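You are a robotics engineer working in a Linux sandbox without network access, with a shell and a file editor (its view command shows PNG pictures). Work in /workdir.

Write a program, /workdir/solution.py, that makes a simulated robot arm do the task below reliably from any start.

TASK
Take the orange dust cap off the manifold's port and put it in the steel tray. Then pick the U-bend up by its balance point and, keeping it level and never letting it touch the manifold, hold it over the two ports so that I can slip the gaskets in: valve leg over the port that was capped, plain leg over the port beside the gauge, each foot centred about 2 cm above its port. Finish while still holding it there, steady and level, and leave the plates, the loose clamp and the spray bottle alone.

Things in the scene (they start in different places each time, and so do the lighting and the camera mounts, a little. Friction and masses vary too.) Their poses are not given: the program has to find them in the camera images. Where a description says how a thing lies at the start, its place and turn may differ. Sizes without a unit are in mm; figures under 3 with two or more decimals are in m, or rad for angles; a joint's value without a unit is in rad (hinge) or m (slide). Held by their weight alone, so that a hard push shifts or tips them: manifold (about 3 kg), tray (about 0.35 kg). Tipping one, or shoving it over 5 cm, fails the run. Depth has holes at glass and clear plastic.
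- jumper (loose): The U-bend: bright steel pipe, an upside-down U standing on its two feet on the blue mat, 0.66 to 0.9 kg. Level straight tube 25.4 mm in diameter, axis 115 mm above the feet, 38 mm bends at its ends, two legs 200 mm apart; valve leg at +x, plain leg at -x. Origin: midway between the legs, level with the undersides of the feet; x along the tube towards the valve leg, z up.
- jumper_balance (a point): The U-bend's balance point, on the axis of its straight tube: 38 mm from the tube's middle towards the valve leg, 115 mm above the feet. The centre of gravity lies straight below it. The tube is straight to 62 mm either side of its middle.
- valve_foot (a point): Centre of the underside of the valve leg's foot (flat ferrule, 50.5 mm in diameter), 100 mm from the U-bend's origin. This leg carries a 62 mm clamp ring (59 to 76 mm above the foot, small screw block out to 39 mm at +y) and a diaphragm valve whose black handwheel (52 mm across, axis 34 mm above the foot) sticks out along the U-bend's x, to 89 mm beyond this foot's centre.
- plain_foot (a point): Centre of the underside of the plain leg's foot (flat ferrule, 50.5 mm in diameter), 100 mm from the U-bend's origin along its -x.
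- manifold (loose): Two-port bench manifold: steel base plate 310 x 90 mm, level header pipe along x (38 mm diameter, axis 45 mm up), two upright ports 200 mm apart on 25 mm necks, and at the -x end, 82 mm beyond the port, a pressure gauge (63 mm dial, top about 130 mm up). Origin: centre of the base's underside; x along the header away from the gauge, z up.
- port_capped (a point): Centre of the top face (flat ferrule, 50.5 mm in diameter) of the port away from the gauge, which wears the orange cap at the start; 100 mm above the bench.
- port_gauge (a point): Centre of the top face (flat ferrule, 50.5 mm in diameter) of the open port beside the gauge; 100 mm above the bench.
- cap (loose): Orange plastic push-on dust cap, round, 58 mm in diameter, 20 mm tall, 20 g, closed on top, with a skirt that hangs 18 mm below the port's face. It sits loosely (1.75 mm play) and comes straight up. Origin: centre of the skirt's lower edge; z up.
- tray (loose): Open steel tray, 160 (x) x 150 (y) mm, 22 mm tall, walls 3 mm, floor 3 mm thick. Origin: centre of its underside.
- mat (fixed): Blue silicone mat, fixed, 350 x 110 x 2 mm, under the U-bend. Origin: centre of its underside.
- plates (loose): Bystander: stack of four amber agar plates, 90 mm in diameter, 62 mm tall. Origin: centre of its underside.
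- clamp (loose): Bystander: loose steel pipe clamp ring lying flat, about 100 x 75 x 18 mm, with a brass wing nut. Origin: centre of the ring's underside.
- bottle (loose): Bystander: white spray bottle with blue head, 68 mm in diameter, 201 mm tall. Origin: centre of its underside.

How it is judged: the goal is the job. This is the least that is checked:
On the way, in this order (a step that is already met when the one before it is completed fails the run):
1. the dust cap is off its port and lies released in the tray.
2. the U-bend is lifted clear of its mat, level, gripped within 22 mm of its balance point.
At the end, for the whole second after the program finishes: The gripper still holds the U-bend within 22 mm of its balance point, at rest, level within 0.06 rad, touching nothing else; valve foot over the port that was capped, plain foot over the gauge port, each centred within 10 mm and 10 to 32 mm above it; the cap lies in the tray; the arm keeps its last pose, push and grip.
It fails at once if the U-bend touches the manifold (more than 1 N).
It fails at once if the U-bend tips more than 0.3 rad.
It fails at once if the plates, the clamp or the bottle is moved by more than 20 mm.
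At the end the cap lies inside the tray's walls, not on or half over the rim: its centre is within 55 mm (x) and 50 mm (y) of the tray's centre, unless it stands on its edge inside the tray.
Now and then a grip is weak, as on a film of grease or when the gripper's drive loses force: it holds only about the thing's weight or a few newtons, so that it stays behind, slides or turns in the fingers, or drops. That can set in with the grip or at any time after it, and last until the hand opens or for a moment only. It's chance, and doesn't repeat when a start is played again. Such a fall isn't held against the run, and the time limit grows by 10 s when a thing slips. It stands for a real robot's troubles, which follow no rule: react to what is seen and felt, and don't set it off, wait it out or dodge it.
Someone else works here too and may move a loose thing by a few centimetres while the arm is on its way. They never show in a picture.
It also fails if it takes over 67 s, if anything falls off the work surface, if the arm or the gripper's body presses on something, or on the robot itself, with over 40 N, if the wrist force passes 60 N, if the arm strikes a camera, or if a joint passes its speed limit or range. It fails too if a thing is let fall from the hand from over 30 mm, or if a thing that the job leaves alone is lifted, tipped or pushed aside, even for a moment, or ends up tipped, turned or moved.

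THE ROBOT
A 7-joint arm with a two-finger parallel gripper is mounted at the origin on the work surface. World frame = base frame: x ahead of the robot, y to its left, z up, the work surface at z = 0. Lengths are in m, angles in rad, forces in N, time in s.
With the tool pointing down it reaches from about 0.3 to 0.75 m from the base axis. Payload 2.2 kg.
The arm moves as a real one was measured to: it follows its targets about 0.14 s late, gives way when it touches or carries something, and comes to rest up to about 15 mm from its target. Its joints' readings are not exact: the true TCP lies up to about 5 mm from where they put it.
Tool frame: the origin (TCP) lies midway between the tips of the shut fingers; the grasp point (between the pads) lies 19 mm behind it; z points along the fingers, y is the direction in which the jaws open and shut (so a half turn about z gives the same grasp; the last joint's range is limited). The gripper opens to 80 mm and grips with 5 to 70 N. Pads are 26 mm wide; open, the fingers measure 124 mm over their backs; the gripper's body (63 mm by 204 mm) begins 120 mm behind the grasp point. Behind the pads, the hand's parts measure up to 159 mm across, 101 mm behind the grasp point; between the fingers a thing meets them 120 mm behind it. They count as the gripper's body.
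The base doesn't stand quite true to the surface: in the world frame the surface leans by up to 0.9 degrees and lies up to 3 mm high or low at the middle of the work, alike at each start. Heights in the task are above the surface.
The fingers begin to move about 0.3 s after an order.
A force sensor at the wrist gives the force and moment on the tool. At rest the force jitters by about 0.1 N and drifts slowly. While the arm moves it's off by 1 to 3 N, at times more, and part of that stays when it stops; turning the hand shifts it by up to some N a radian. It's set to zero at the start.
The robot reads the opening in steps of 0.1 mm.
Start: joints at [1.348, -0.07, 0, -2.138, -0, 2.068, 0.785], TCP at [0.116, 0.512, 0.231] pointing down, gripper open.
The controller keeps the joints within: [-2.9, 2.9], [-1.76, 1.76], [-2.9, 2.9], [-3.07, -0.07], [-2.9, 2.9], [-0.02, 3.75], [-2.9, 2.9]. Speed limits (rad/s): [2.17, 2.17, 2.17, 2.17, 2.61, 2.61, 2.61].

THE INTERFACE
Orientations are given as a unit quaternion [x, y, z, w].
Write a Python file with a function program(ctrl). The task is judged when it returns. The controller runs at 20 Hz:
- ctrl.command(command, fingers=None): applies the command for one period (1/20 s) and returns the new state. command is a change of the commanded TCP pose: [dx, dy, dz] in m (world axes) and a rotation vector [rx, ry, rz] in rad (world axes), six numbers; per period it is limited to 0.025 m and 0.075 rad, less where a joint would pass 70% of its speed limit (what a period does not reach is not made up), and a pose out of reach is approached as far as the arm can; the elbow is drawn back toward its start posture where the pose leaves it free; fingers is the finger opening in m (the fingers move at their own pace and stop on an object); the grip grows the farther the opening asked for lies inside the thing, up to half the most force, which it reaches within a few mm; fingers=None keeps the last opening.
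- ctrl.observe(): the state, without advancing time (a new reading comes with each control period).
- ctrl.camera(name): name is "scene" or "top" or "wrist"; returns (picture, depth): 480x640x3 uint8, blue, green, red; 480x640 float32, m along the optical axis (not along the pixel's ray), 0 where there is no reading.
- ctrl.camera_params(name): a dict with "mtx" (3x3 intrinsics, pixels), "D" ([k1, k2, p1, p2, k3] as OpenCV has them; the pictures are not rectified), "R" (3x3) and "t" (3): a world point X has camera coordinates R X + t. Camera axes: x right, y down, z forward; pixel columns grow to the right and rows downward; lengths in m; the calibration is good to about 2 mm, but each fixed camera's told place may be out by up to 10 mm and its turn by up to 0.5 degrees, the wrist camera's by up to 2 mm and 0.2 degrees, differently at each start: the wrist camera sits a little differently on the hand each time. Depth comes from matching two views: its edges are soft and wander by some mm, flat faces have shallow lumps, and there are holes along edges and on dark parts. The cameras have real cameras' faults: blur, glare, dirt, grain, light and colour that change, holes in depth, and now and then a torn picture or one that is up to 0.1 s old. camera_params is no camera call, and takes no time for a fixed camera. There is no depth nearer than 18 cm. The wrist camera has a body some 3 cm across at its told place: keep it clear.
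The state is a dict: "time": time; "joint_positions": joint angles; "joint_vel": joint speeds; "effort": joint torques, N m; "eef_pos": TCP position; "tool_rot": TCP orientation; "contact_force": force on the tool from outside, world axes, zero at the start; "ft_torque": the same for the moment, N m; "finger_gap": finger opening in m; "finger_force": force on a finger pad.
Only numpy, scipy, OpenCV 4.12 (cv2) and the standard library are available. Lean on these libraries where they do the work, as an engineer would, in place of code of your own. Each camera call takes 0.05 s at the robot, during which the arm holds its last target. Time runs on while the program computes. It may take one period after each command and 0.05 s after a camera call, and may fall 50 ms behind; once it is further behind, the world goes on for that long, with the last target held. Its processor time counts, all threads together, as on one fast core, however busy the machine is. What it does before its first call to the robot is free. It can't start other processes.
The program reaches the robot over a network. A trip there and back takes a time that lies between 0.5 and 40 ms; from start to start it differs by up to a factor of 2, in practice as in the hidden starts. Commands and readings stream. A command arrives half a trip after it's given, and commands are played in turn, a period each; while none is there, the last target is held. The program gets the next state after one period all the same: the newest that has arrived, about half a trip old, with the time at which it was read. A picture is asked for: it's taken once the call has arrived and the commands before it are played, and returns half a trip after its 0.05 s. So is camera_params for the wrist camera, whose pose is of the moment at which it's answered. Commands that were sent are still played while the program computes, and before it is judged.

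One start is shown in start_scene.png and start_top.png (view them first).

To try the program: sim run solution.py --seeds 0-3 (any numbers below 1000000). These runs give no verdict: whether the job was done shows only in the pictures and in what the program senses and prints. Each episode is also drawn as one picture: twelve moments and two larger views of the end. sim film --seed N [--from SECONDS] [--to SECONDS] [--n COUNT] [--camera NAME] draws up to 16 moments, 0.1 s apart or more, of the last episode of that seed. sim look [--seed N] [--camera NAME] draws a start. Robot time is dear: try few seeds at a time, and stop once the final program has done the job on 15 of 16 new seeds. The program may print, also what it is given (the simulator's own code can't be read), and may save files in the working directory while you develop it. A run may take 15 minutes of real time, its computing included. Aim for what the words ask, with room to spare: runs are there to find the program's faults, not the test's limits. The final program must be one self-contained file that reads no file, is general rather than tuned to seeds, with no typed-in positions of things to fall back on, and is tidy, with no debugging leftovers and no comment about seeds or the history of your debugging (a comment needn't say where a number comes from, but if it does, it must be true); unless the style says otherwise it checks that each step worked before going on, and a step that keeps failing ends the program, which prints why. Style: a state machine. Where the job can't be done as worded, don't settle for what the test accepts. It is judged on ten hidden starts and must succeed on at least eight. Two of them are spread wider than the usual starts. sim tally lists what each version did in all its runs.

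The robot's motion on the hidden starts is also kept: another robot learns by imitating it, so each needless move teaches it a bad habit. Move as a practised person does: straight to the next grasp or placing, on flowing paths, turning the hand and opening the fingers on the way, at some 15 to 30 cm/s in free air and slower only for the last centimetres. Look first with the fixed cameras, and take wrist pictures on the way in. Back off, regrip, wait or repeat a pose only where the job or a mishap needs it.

View /workdir/start_scene.png

View /workdir/start_top.png

```bash
cd /workdir; ls -la; sim --help; sim run --help; sim film --help; sim look --help; nproc; python3 -V
```

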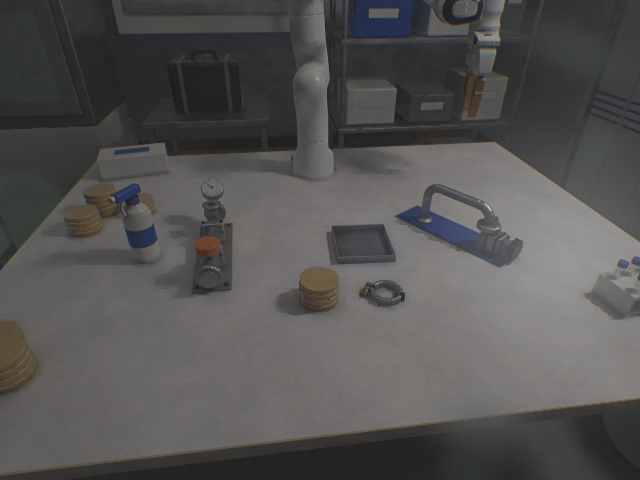

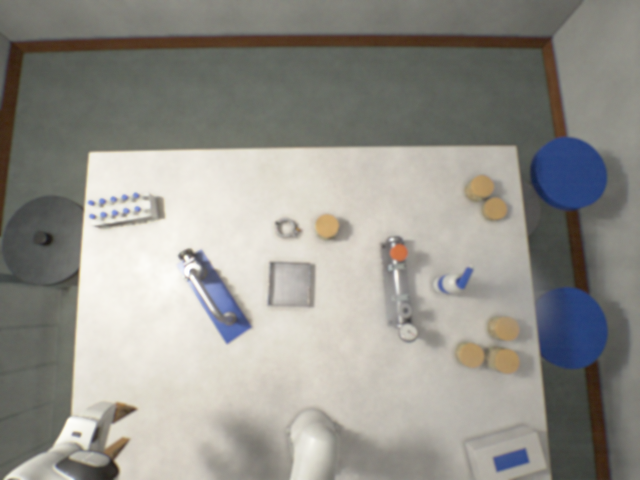

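```text
total 672
drwxr-xr-x  3 agent agent   4096 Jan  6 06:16 .
drwxr-xr-x 23 root  root    4096 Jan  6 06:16 ..
drwxr-xr-x  2 agent agent   4096 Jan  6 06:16 pics
-rw-r--r--  1 agent agent 357845 Jan  1  1970 start_scene.png
-rw-r--r--  1 agent agent 312472 Jan  1  1970 start_top.png
usage: sim [-h] {run,look,film,tally} ...

positional arguments:
  {run,look,film,tally}

options:
  -h, --help            show this help message and exit
usage: sim run [-h] [--seeds SEEDS] [--film] program

positional arguments:
  program

options:
  -h, --help     show this help message and exit
  --seeds SEEDS
  --film
usage: sim film [-h] [--seed SEED] [--from START] [--to STOP] [--n N]
                [--camera CAMERA]

options:
  -h, --help       show this help message and exit
  --seed SEED
  --from START
  --to STOP
  --n N
  --camera CAMERA
usage: sim look [-h] [--seed SEED] [--camera CAMERA]

options:
  -h, --help       show this help message and exit
  --seed SEED
  --camera CAMERA
4
Python 3.13.15
```

```bash
cd /workdir; mkdir -p data; cat > grab.py <<'E'
import numpy as np, pickle, time, os
def program(ctrl):
    out={'state':ctrl.observe()}
    for n in ('top','scene','wrist'):
        out[n]=[ctrl.camera(n) for _ in range(3)]
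        out[n+'_p']=ctrl.camera_params(n)
    k=len(os.listdir('data'))
    pickle.dump(out,open(f'data/g{k}.pkl','wb'))
    print(k,ctrl.observe())
    for n in ('top','scene','wrist'): print(n,out[n+'_p'])
E
time sim run grab.py --seeds 0-0; ls data pics
```

```text
seed 0: ran (1.82 s)
  peaks (forces smoothed over 0.04 s; joint_speed as a share of its limit): {'wrist_N': 0.03, 'joint_speed': 0.0}
  printed:
    0 {'time': 0.5167, 'joint_positions': array([ 1.34796320e+00, -6.95075379e-02, -1.26528545e-03, -2.13750923e+00,
           -1.37689068e-05,  2.06790421e+00,  7.85004771e-01]), 'joint_vel': array([ 0.00115299,  0.0008229 ,  0.00017363,  0.00050997, -0.00033211,
            0.00060989,  0.00090689]), 'effort': array([  0.19239394, -27.6349867 ,   0.1979505 ,  22.76597082,
             0.56554311,   2.44503102,  -0.05670909]), 'eef_pos': array([0.11670191, 0.51204811, 0.231012  ]), 'tool_rot': array([ 7.81736104e-01,  6.23609381e-01, -6.17515077e-05,  7.95539279e-07]), 'contact_force': array([ 0.10451991, -0.09177534, -0.01912692]), 'ft_torque': array([-0.01286559,  0.00039066,  0.00263551]), 'finger_force': 0.0, 'finger_gap': 0.08053500000000001}
    top {'mtx': array([[332.28571429,   0.        , 325.78571429],
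           [  0.        , 332.28571429, 260.64285714],
           [  0.        ,   0.        ,   1.        ]]), 'D': array([-0.0284,  0.    ,  0.    ,  0.    ,  0.    ]), 'R': array([[-0.01015499, -0.99989446,  0.01038921],
           [-0.98781033,  0.00841725, -0.15543454],
           [ 0.15533068, -0.01184101, -0.98779156]]), 't': array([-0.04772028,  0.6015915 ,  1.14044591])}
    scene {'mtx': array([[412.50666667,   0.        , 319.5       ],
           [  0.        , 412.50666667, 239.5       ],
           [  0.        ,   0.        ,   1.        ]]), 'D': array([-0.,  0.,  0.,  0.,  0.]), 'R': array([[ 1.52719615e-01,  9.88269246e-01, -7.84862097e-04],
           [ 5.18439036e-01, -8.07917023e-02, -8.51289414e-01],
           [-8.41366558e-01,  1.29601688e-01, -5.24695833e-01]]), 't': array([-0.05136408, -0.22630952,  1.5515055 ])}
    wrist {'mtx': array([[432.09,   0.  , 322.49],
           [  0.  , 431.62, 238.81],
           [  0.  ,   0.  ,   1.  ]]), 'D': array([-5.504e-02,  6.295e-02, -9.800e-04,  9.000e-05, -2.065e-02]), 'R': array([[ 9.75094832e-01, -2.21788212e-01, -2.39390653e-04],
           [-2.15108416e-01, -9.45988826e-01,  2.42556202e-01],
           [-5.40225673e-02, -2.36463804e-01, -9.70137326e-01]]), 't': array([-0.01785704,  0.47734438,  0.5478885 ])}
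1 run
data:
g0.pkl

pics:

real	0m9.881s
user	0m0.041s
sys	0m0.000s
```

```bash
cd /workdir; sed -i '/for n in .*print/d; s/print(k,ctrl.observe())/print(k)/' grab.py; for s in 1 2 3 4 5 6 7 8 9 10 11; do sim run grab.py --seeds $s-$s | grep -A1 printed | tail -1; done; cat > v.py <<'E'
import pickle,cv2,numpy as np
for cam in ('top','scene'):
    ims=[pickle.load(open(f'data/g{k}.pkl','rb'))[cam][0][0] for k in range(12)]
    if cam=='top': ims=[i[120:440,80:560] for i in ims]
    else: ims=[i[90:410,80:560] for i in ims]
    cv2.imwrite(f'm_{cam}.png',np.vstack([np.hstack(ims[i:i+3]) for i in range(0,12,3)]))
d=pickle.load(open('data/g0.pkl','rb'))
rows=[]
for cam in ('top','scene','wrist'):
    im,dp=d[cam][0]
    lo,hi=np.percentile(dp[dp>0],[2,70])
    c=cv2.applyColorMap(np.clip((dp-lo)/(hi-lo)*255,0,255).astype('u1'),cv2.COLORMAP_TURBO); c[dp==0]=0
    rows.append(np.hstack([im,c]))
cv2.imwrite('m_d.png',np.vstack(rows))
E
python3 v.py
```

View /workdir/m_top.png

View /workdir/m_scene.png

View /workdir/m_d.png

```text
    1
    2
    3
    4
    5
    6
    7
    8
    9
    10
    11
```

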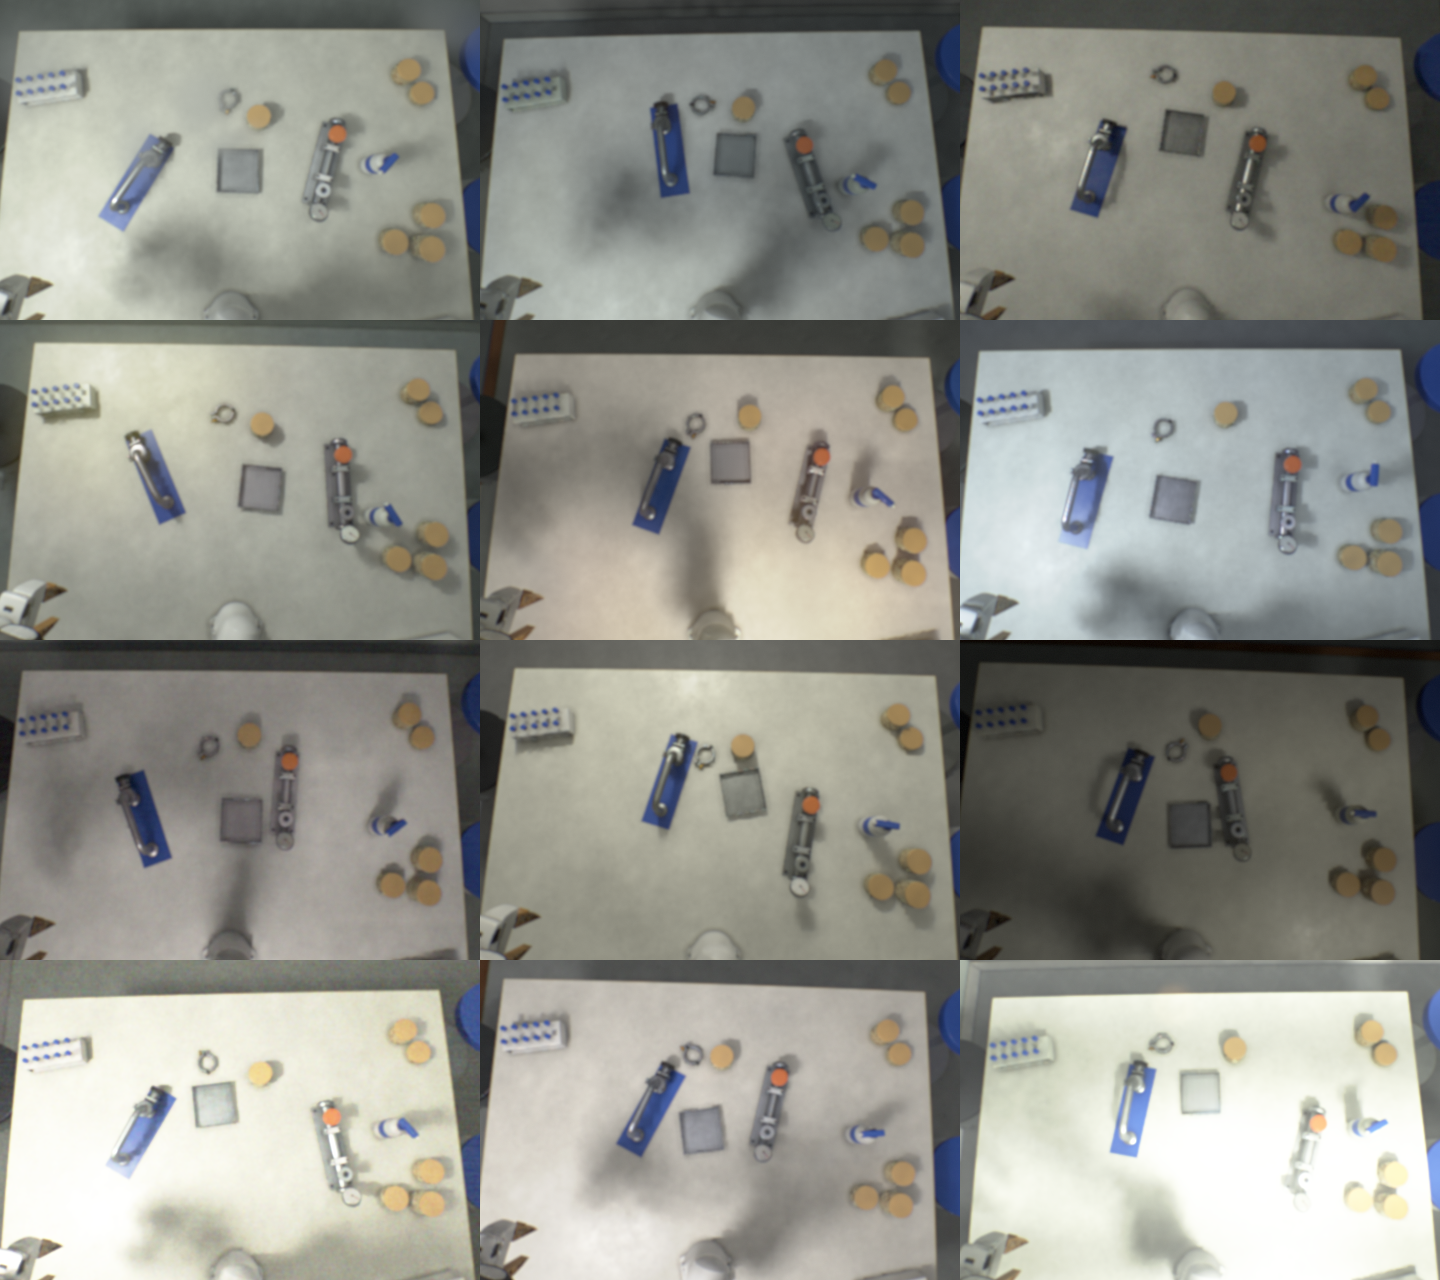

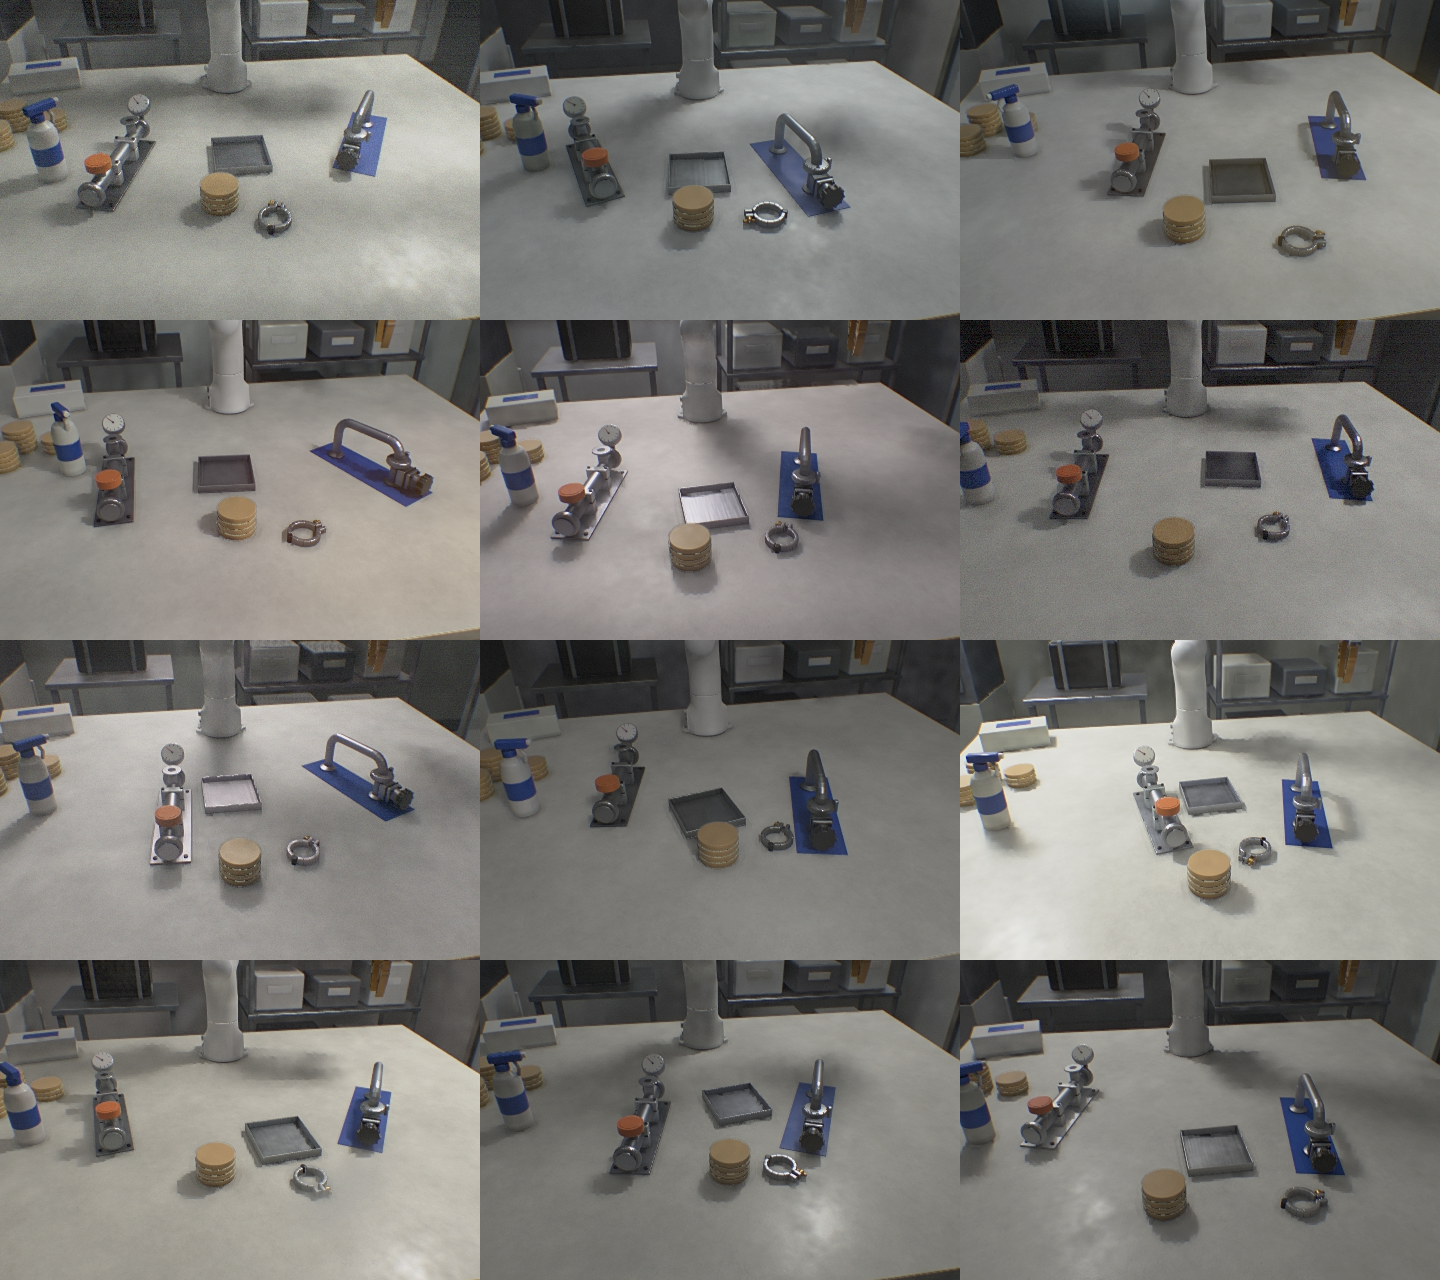

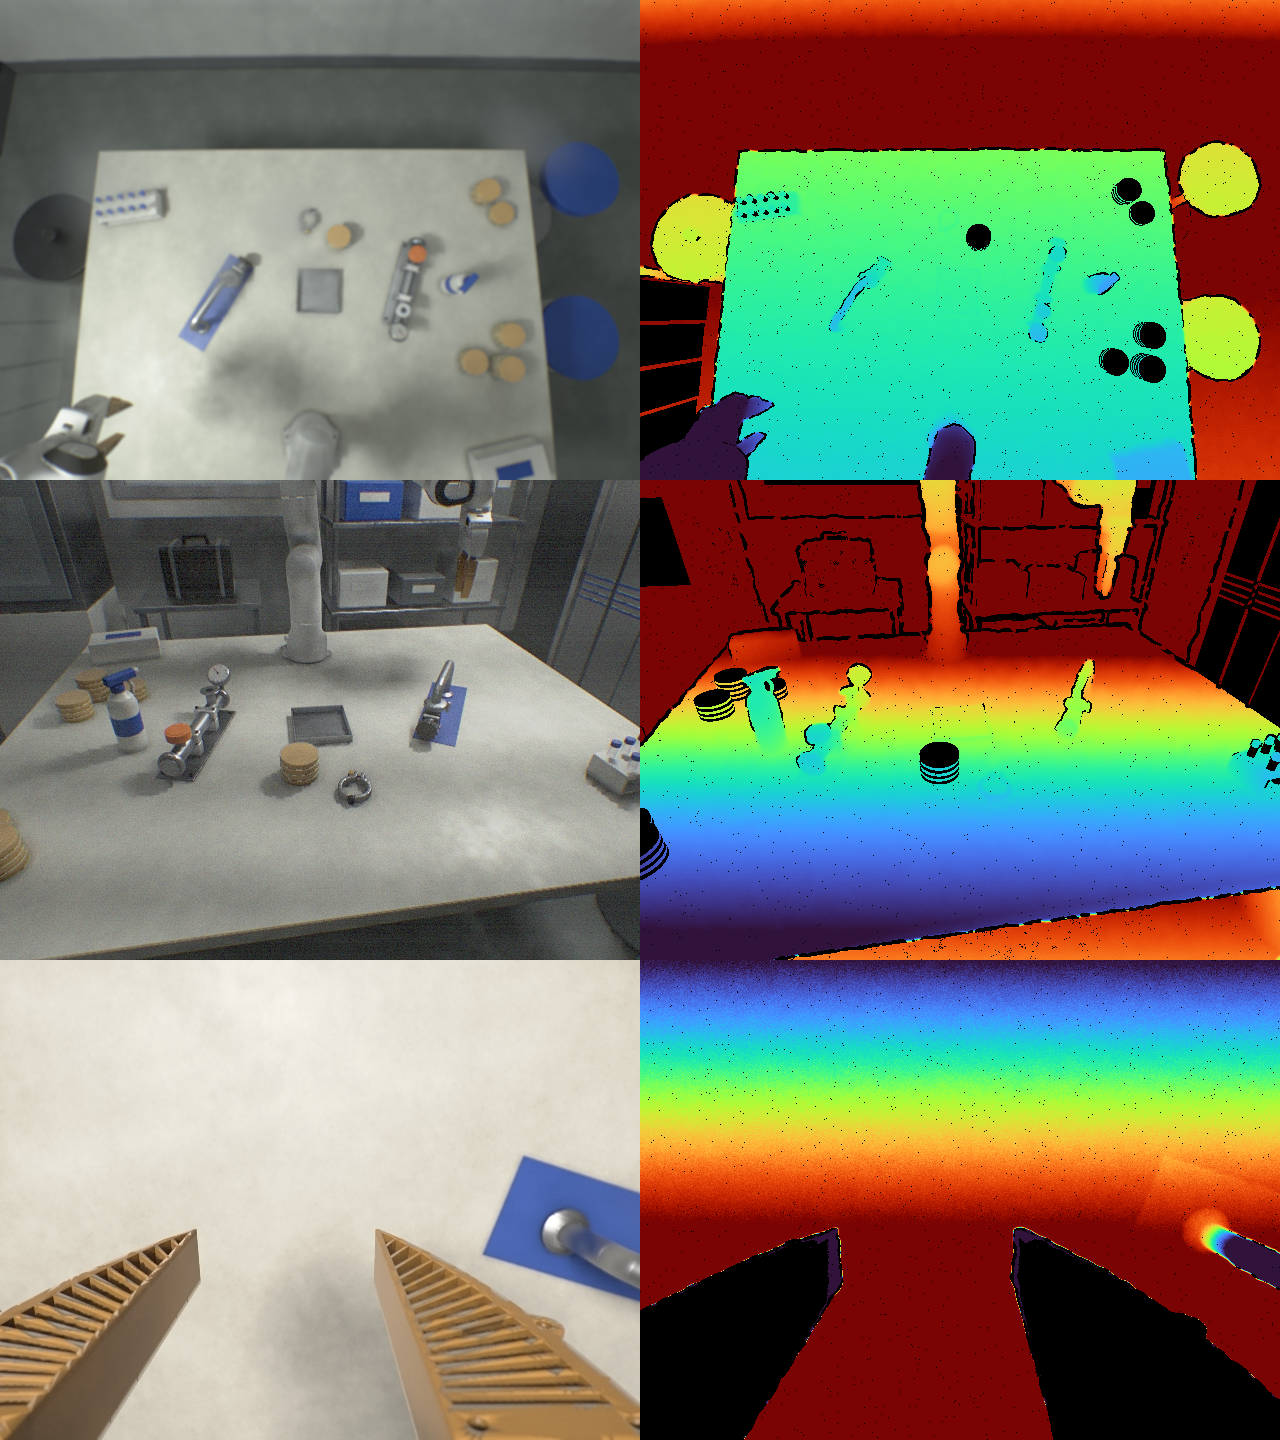

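```bash
cd /workdir; cat > lib0.py <<'E'
import pickle,cv2,numpy as np
from scipy.spatial.transform import Rotation as Rot
def cloud(dp,p):
    v,u=np.mgrid[:480,:640]
    xy=cv2.undistortPoints(np.stack([u,v],-1).reshape(-1,1,2).astype('f4'),p['mtx'],p['D']).reshape(480,640,2)
    P=np.dstack([xy*dp[...,None],dp])
    return (P-p['t'])@p['R']
def plane(P):
    m=np.abs(P[:,2])<0.03
    for th in (0.01,0.005,0.004):
        A=np.c_[P[m,:2],np.ones(m.sum())]; c=np.linalg.lstsq(A,P[m,2],rcond=None)[0]
        r=P[:,2]-P[:,:2]@c[:2]-c[2]; m=np.abs(r)<th
    return c,r[m].std()
E
cat > v.py <<'E'
from lib0 import *
np.set_printoptions(precision=4,suppress=True)
rows=[]
for k in range(12):
    d=pickle.load(open(f'data/g{k}.pkl','rb'))
    s=d['state'];Rt=Rot.from_quat(s['tool_rot']).as_matrix();p=d['wrist_p']
    print(k,'cam in tool',Rt.T@(-p['R'].T@p['t']-s['eef_pos']),'axis',Rt.T@p['R'][2], 'camx',Rt.T@p['R'][0])
    row=[]
    for cam in ('top','scene','wrist'):
        dp=d[cam][0][1];W=cloud(dp,d[cam+'_p']);ok=(dp>0)&(W[...,0]>(0.2 if cam!='wrist' else -1))&(W[...,0]<0.85)&(np.abs(W[...,1])<(0.55 if cam!='wrist' else 1))
        c,sd=plane(W[ok]);print('   ',cam,c,'z@mid',c@[.5,0,1],sd,-d[cam+'_p']['R'].T@d[cam+'_p']['t'])
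        if k<3 and cam!='wrist':
            h=W[...,2]-W[...,:2]@c[:2]-c[2]
            im=cv2.applyColorMap(np.clip((h+.01)/.15*255,0,255).astype('u1'),cv2.COLORMAP_TURBO);im[dp==0]=0
            row.append(cv2.resize(im[170:370,150:500] if cam=='top' else im[150:350,120:520],None,fx=2.2,fy=2.2,interpolation=0))
    if row: rows.append(np.hstack(row))
cv2.imwrite('m_d.png',np.vstack(rows))
print(Rt)
E
python3 v.py
```

View /workdir/m_d.png

```text
0 cam in tool [ 0.0708  0.0177 -0.1847] axis [-0.2424 -0.      0.9702] camx [0.0004 1.     0.0002]
    top [-0.0021 -0.0073 -0.0004] z@mid -0.0014405160167792772 0.002002504471571749 [ 0.4166 -0.0393  1.2205]
    scene [-0.0079 -0.0024  0.014 ] z@mid 0.010076674074469553 0.001635881439870683 [ 1.4306 -0.1686  0.6214]
    wrist [-0.0024 -0.0173 -0.0001] z@mid -0.0012322601186798062 0.0009410921514403694 [0.1497 0.5772 0.4157]
1 cam in tool [ 0.0708  0.0177 -0.1847] axis [-0.2424 -0.      0.9702] camx [0.0004 1.     0.0001]
    top [-0.0025 -0.0011 -0.0084] z@mid -0.00968573362110119 0.0020203685171193714 [ 0.3942 -0.027   1.2383]
    scene [ 0.0007 -0.0044 -0.0089] z@mid -0.008549864982154837 0.0016316618358424326 [ 1.4351 -0.1892  0.5793]
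    wrist [-0.0011 -0.0175 -0.0001] z@mid -0.0006556700896390419 0.0008493413305437016 [0.1497 0.5772 0.4157]
2 cam in tool [ 0.0708  0.0177 -0.1847] axis [-0.2425 -0.0001  0.9702] camx [0.0003 1.     0.0002]
    top [ 0.0037 -0.0074  0.0005] z@mid 0.002308812864001023 0.0020078494135370886 [ 0.4091 -0.0119  1.2479]
    scene [-0.0002 -0.0001 -0.0081] z@mid -0.00818847959752929 0.001638859602683673 [ 1.4486 -0.1594  0.6031]
    wrist [ 0.0017 -0.0175 -0.0027] z@mid -0.00187710223747135 0.0009207960457324341 [0.1497 0.5772 0.4157]
3 cam in tool [ 0.0708  0.0177 -0.1847] axis [-0.2425  0.      0.9702] camx [0.0004 1.     0.0001]
    top [-0.0019 -0.0144  0.0008] z@mid -0.00019652387166435852 0.0020214483008128884 [ 0.4217 -0.0285  1.2482]
    scene [ 0.0009 -0.0112 -0.0109] z@mid -0.010426448896335823 0.001676006426338489 [ 1.4491 -0.1739  0.6048]
    wrist [-0.0016 -0.0178  0.0011] z@mid 0.0003003952001671068 0.0008878499506830767 [0.1497 0.5772 0.4157]
4 cam in tool [ 0.0708  0.0177 -0.1847] axis [-0.2425 -0.0001  0.9702] camx [0.0003 1.     0.0001]
    top [-0.003  -0.0086 -0.0095] z@mid -0.011064362666052634 0.0020206837245224586 [ 0.3961 -0.0407  1.2401]
    scene [-0.0044 -0.0084  0.0078] z@mid 0.005610052527993471 0.001666779322083728 [ 1.4462 -0.15    0.6076]
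    wrist [-0.0008 -0.018  -0.0016] z@mid -0.002050035745818242 0.0008834201158809217 [0.1497 0.5772 0.4157]
5 cam in tool [ 0.0708  0.0177 -0.1848] axis [-0.2424 -0.      0.9702] camx [0.0003 1.     0.0001]
    top [-0.0012 -0.0079 -0.0088] z@mid -0.009402464629332672 0.002029990461837555 [ 0.4062 -0.0166  1.2287]
    scene [-0.0039 -0.0119  0.0032] z@mid 0.0012845259002453036 0.0016639472452814493 [ 1.4388 -0.1784  0.6057]
    wrist [ 0.0007 -0.017  -0.0022] z@mid -0.0017775253500008435 0.0009420828281887872 [0.1497 0.5772 0.4157]
6 cam in tool [ 0.0708  0.0177 -0.1847] axis [-0.2425 -0.0001  0.9702] camx [0.0004 1.     0.0002]
    top [ 0.0007 -0.0151 -0.0029] z@mid -0.0025474009015325153 0.002015582783092612 [ 0.4316 -0.0415  1.2342]
    scene [ 0.0028 -0.0078 -0.003 ] z@mid -0.0016252755843532626 0.0016347315083895233 [ 1.4332 -0.1711  0.6134]
    wrist [-0.0011 -0.018   0.0016] z@mid 0.0010653174292333777 0.0008998326110891743 [0.1497 0.5772 0.4157]
7 cam in tool [ 0.0708  0.0177 -0.1848] axis [-0.2424 -0.      0.9702] camx [0.0004 1.     0.0001]
    top [ 0.005  -0.0098 -0.0068] z@mid -0.004324280652323156 0.0020155034453753704 [ 0.39   -0.0387  1.2235]
    scene [-0.0055 -0.0066  0.0044] z@mid 0.0016398613801263877 0.001568753023852061 [ 1.4237 -0.1828  0.5799]
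    wrist [ 0.     -0.019  -0.0015] z@mid -0.0014659778831629326 0.0008496463295766202 [0.1497 0.5772 0.4157]
8 cam in tool [ 0.0708  0.0177 -0.1847] axis [-0.2425  0.      0.9701] camx [0.0005 1.     0.0001]
    top [-0.0008 -0.0092  0.0029] z@mid 0.0024691465320533863 0.0020058997394102316 [ 0.4281 -0.0218  1.2375]
    scene [ 0.0037 -0.0146 -0.0113] z@mid -0.009500107457910353 0.0016550784926970914 [ 1.4661 -0.1674  0.5793]
    wrist [ 0.0015 -0.0181  0.0009] z@mid 0.001685240170589603 0.0008835559145621509 [0.1497 0.5772 0.4157]
9 cam in tool [ 0.0708  0.0178 -0.1847] axis [-0.2426 -0.0001  0.9701] camx [0.0003 1.     0.0002]
    top [ 0.001  -0.0096 -0.0058] z@mid -0.0053391980634148375 0.00202308882108196 [ 0.4092 -0.0267  1.245 ]
    scene [ 0.0012 -0.0017 -0.0055] z@mid -0.004840954341312245 0.0016245096295150667 [ 1.4356 -0.1597  0.5921]
    wrist [ 0.0013 -0.0152 -0.0015] z@mid -0.00085863995451699 0.0009115372321225789 [0.1497 0.5772 0.4157]
10 cam in tool [ 0.0708  0.0177 -0.1848] axis [-0.2424 -0.      0.9702] camx [0.0004 1.     0.0001]
    top [-0.0027 -0.0022 -0.0015] z@mid -0.0028028300595688846 0.0020282708832643453 [ 0.4334 -0.0403  1.2495]
    scene [ 0.0036 -0.0054 -0.0036] z@mid -0.0017998020678016773 0.001607781110039984 [ 1.4337 -0.1602  0.6043]
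    wrist [-0.0016 -0.0169 -0.0019] z@mid -0.002687917476963875 0.0008853739394041032 [0.1497 0.5772 0.4157]
11 cam in tool [ 0.0708  0.0177 -0.1848] axis [-0.2424 -0.      0.9702] camx [0.0004 1.     0.0001]
    top [-0.0049 -0.0103 -0.0007] z@mid -0.0031442247529311425 0.0020249285188933207 [ 0.401  -0.0365  1.2506]
    scene [-0.0051 -0.0107 -0.003 ] z@mid -0.005581497354328465 0.0016409343593305422 [ 1.4246 -0.1513  0.6032]
    wrist [ 0.0025 -0.0182 -0.0014] z@mid -0.00012941281068209586 0.0008674170832651826 [0.1497 0.5772 0.4157]
[[ 0.2222  0.975  -0.0001]
 [ 0.975  -0.2222 -0.0001]
 [-0.0001 -0.0001 -1.    ]]
```

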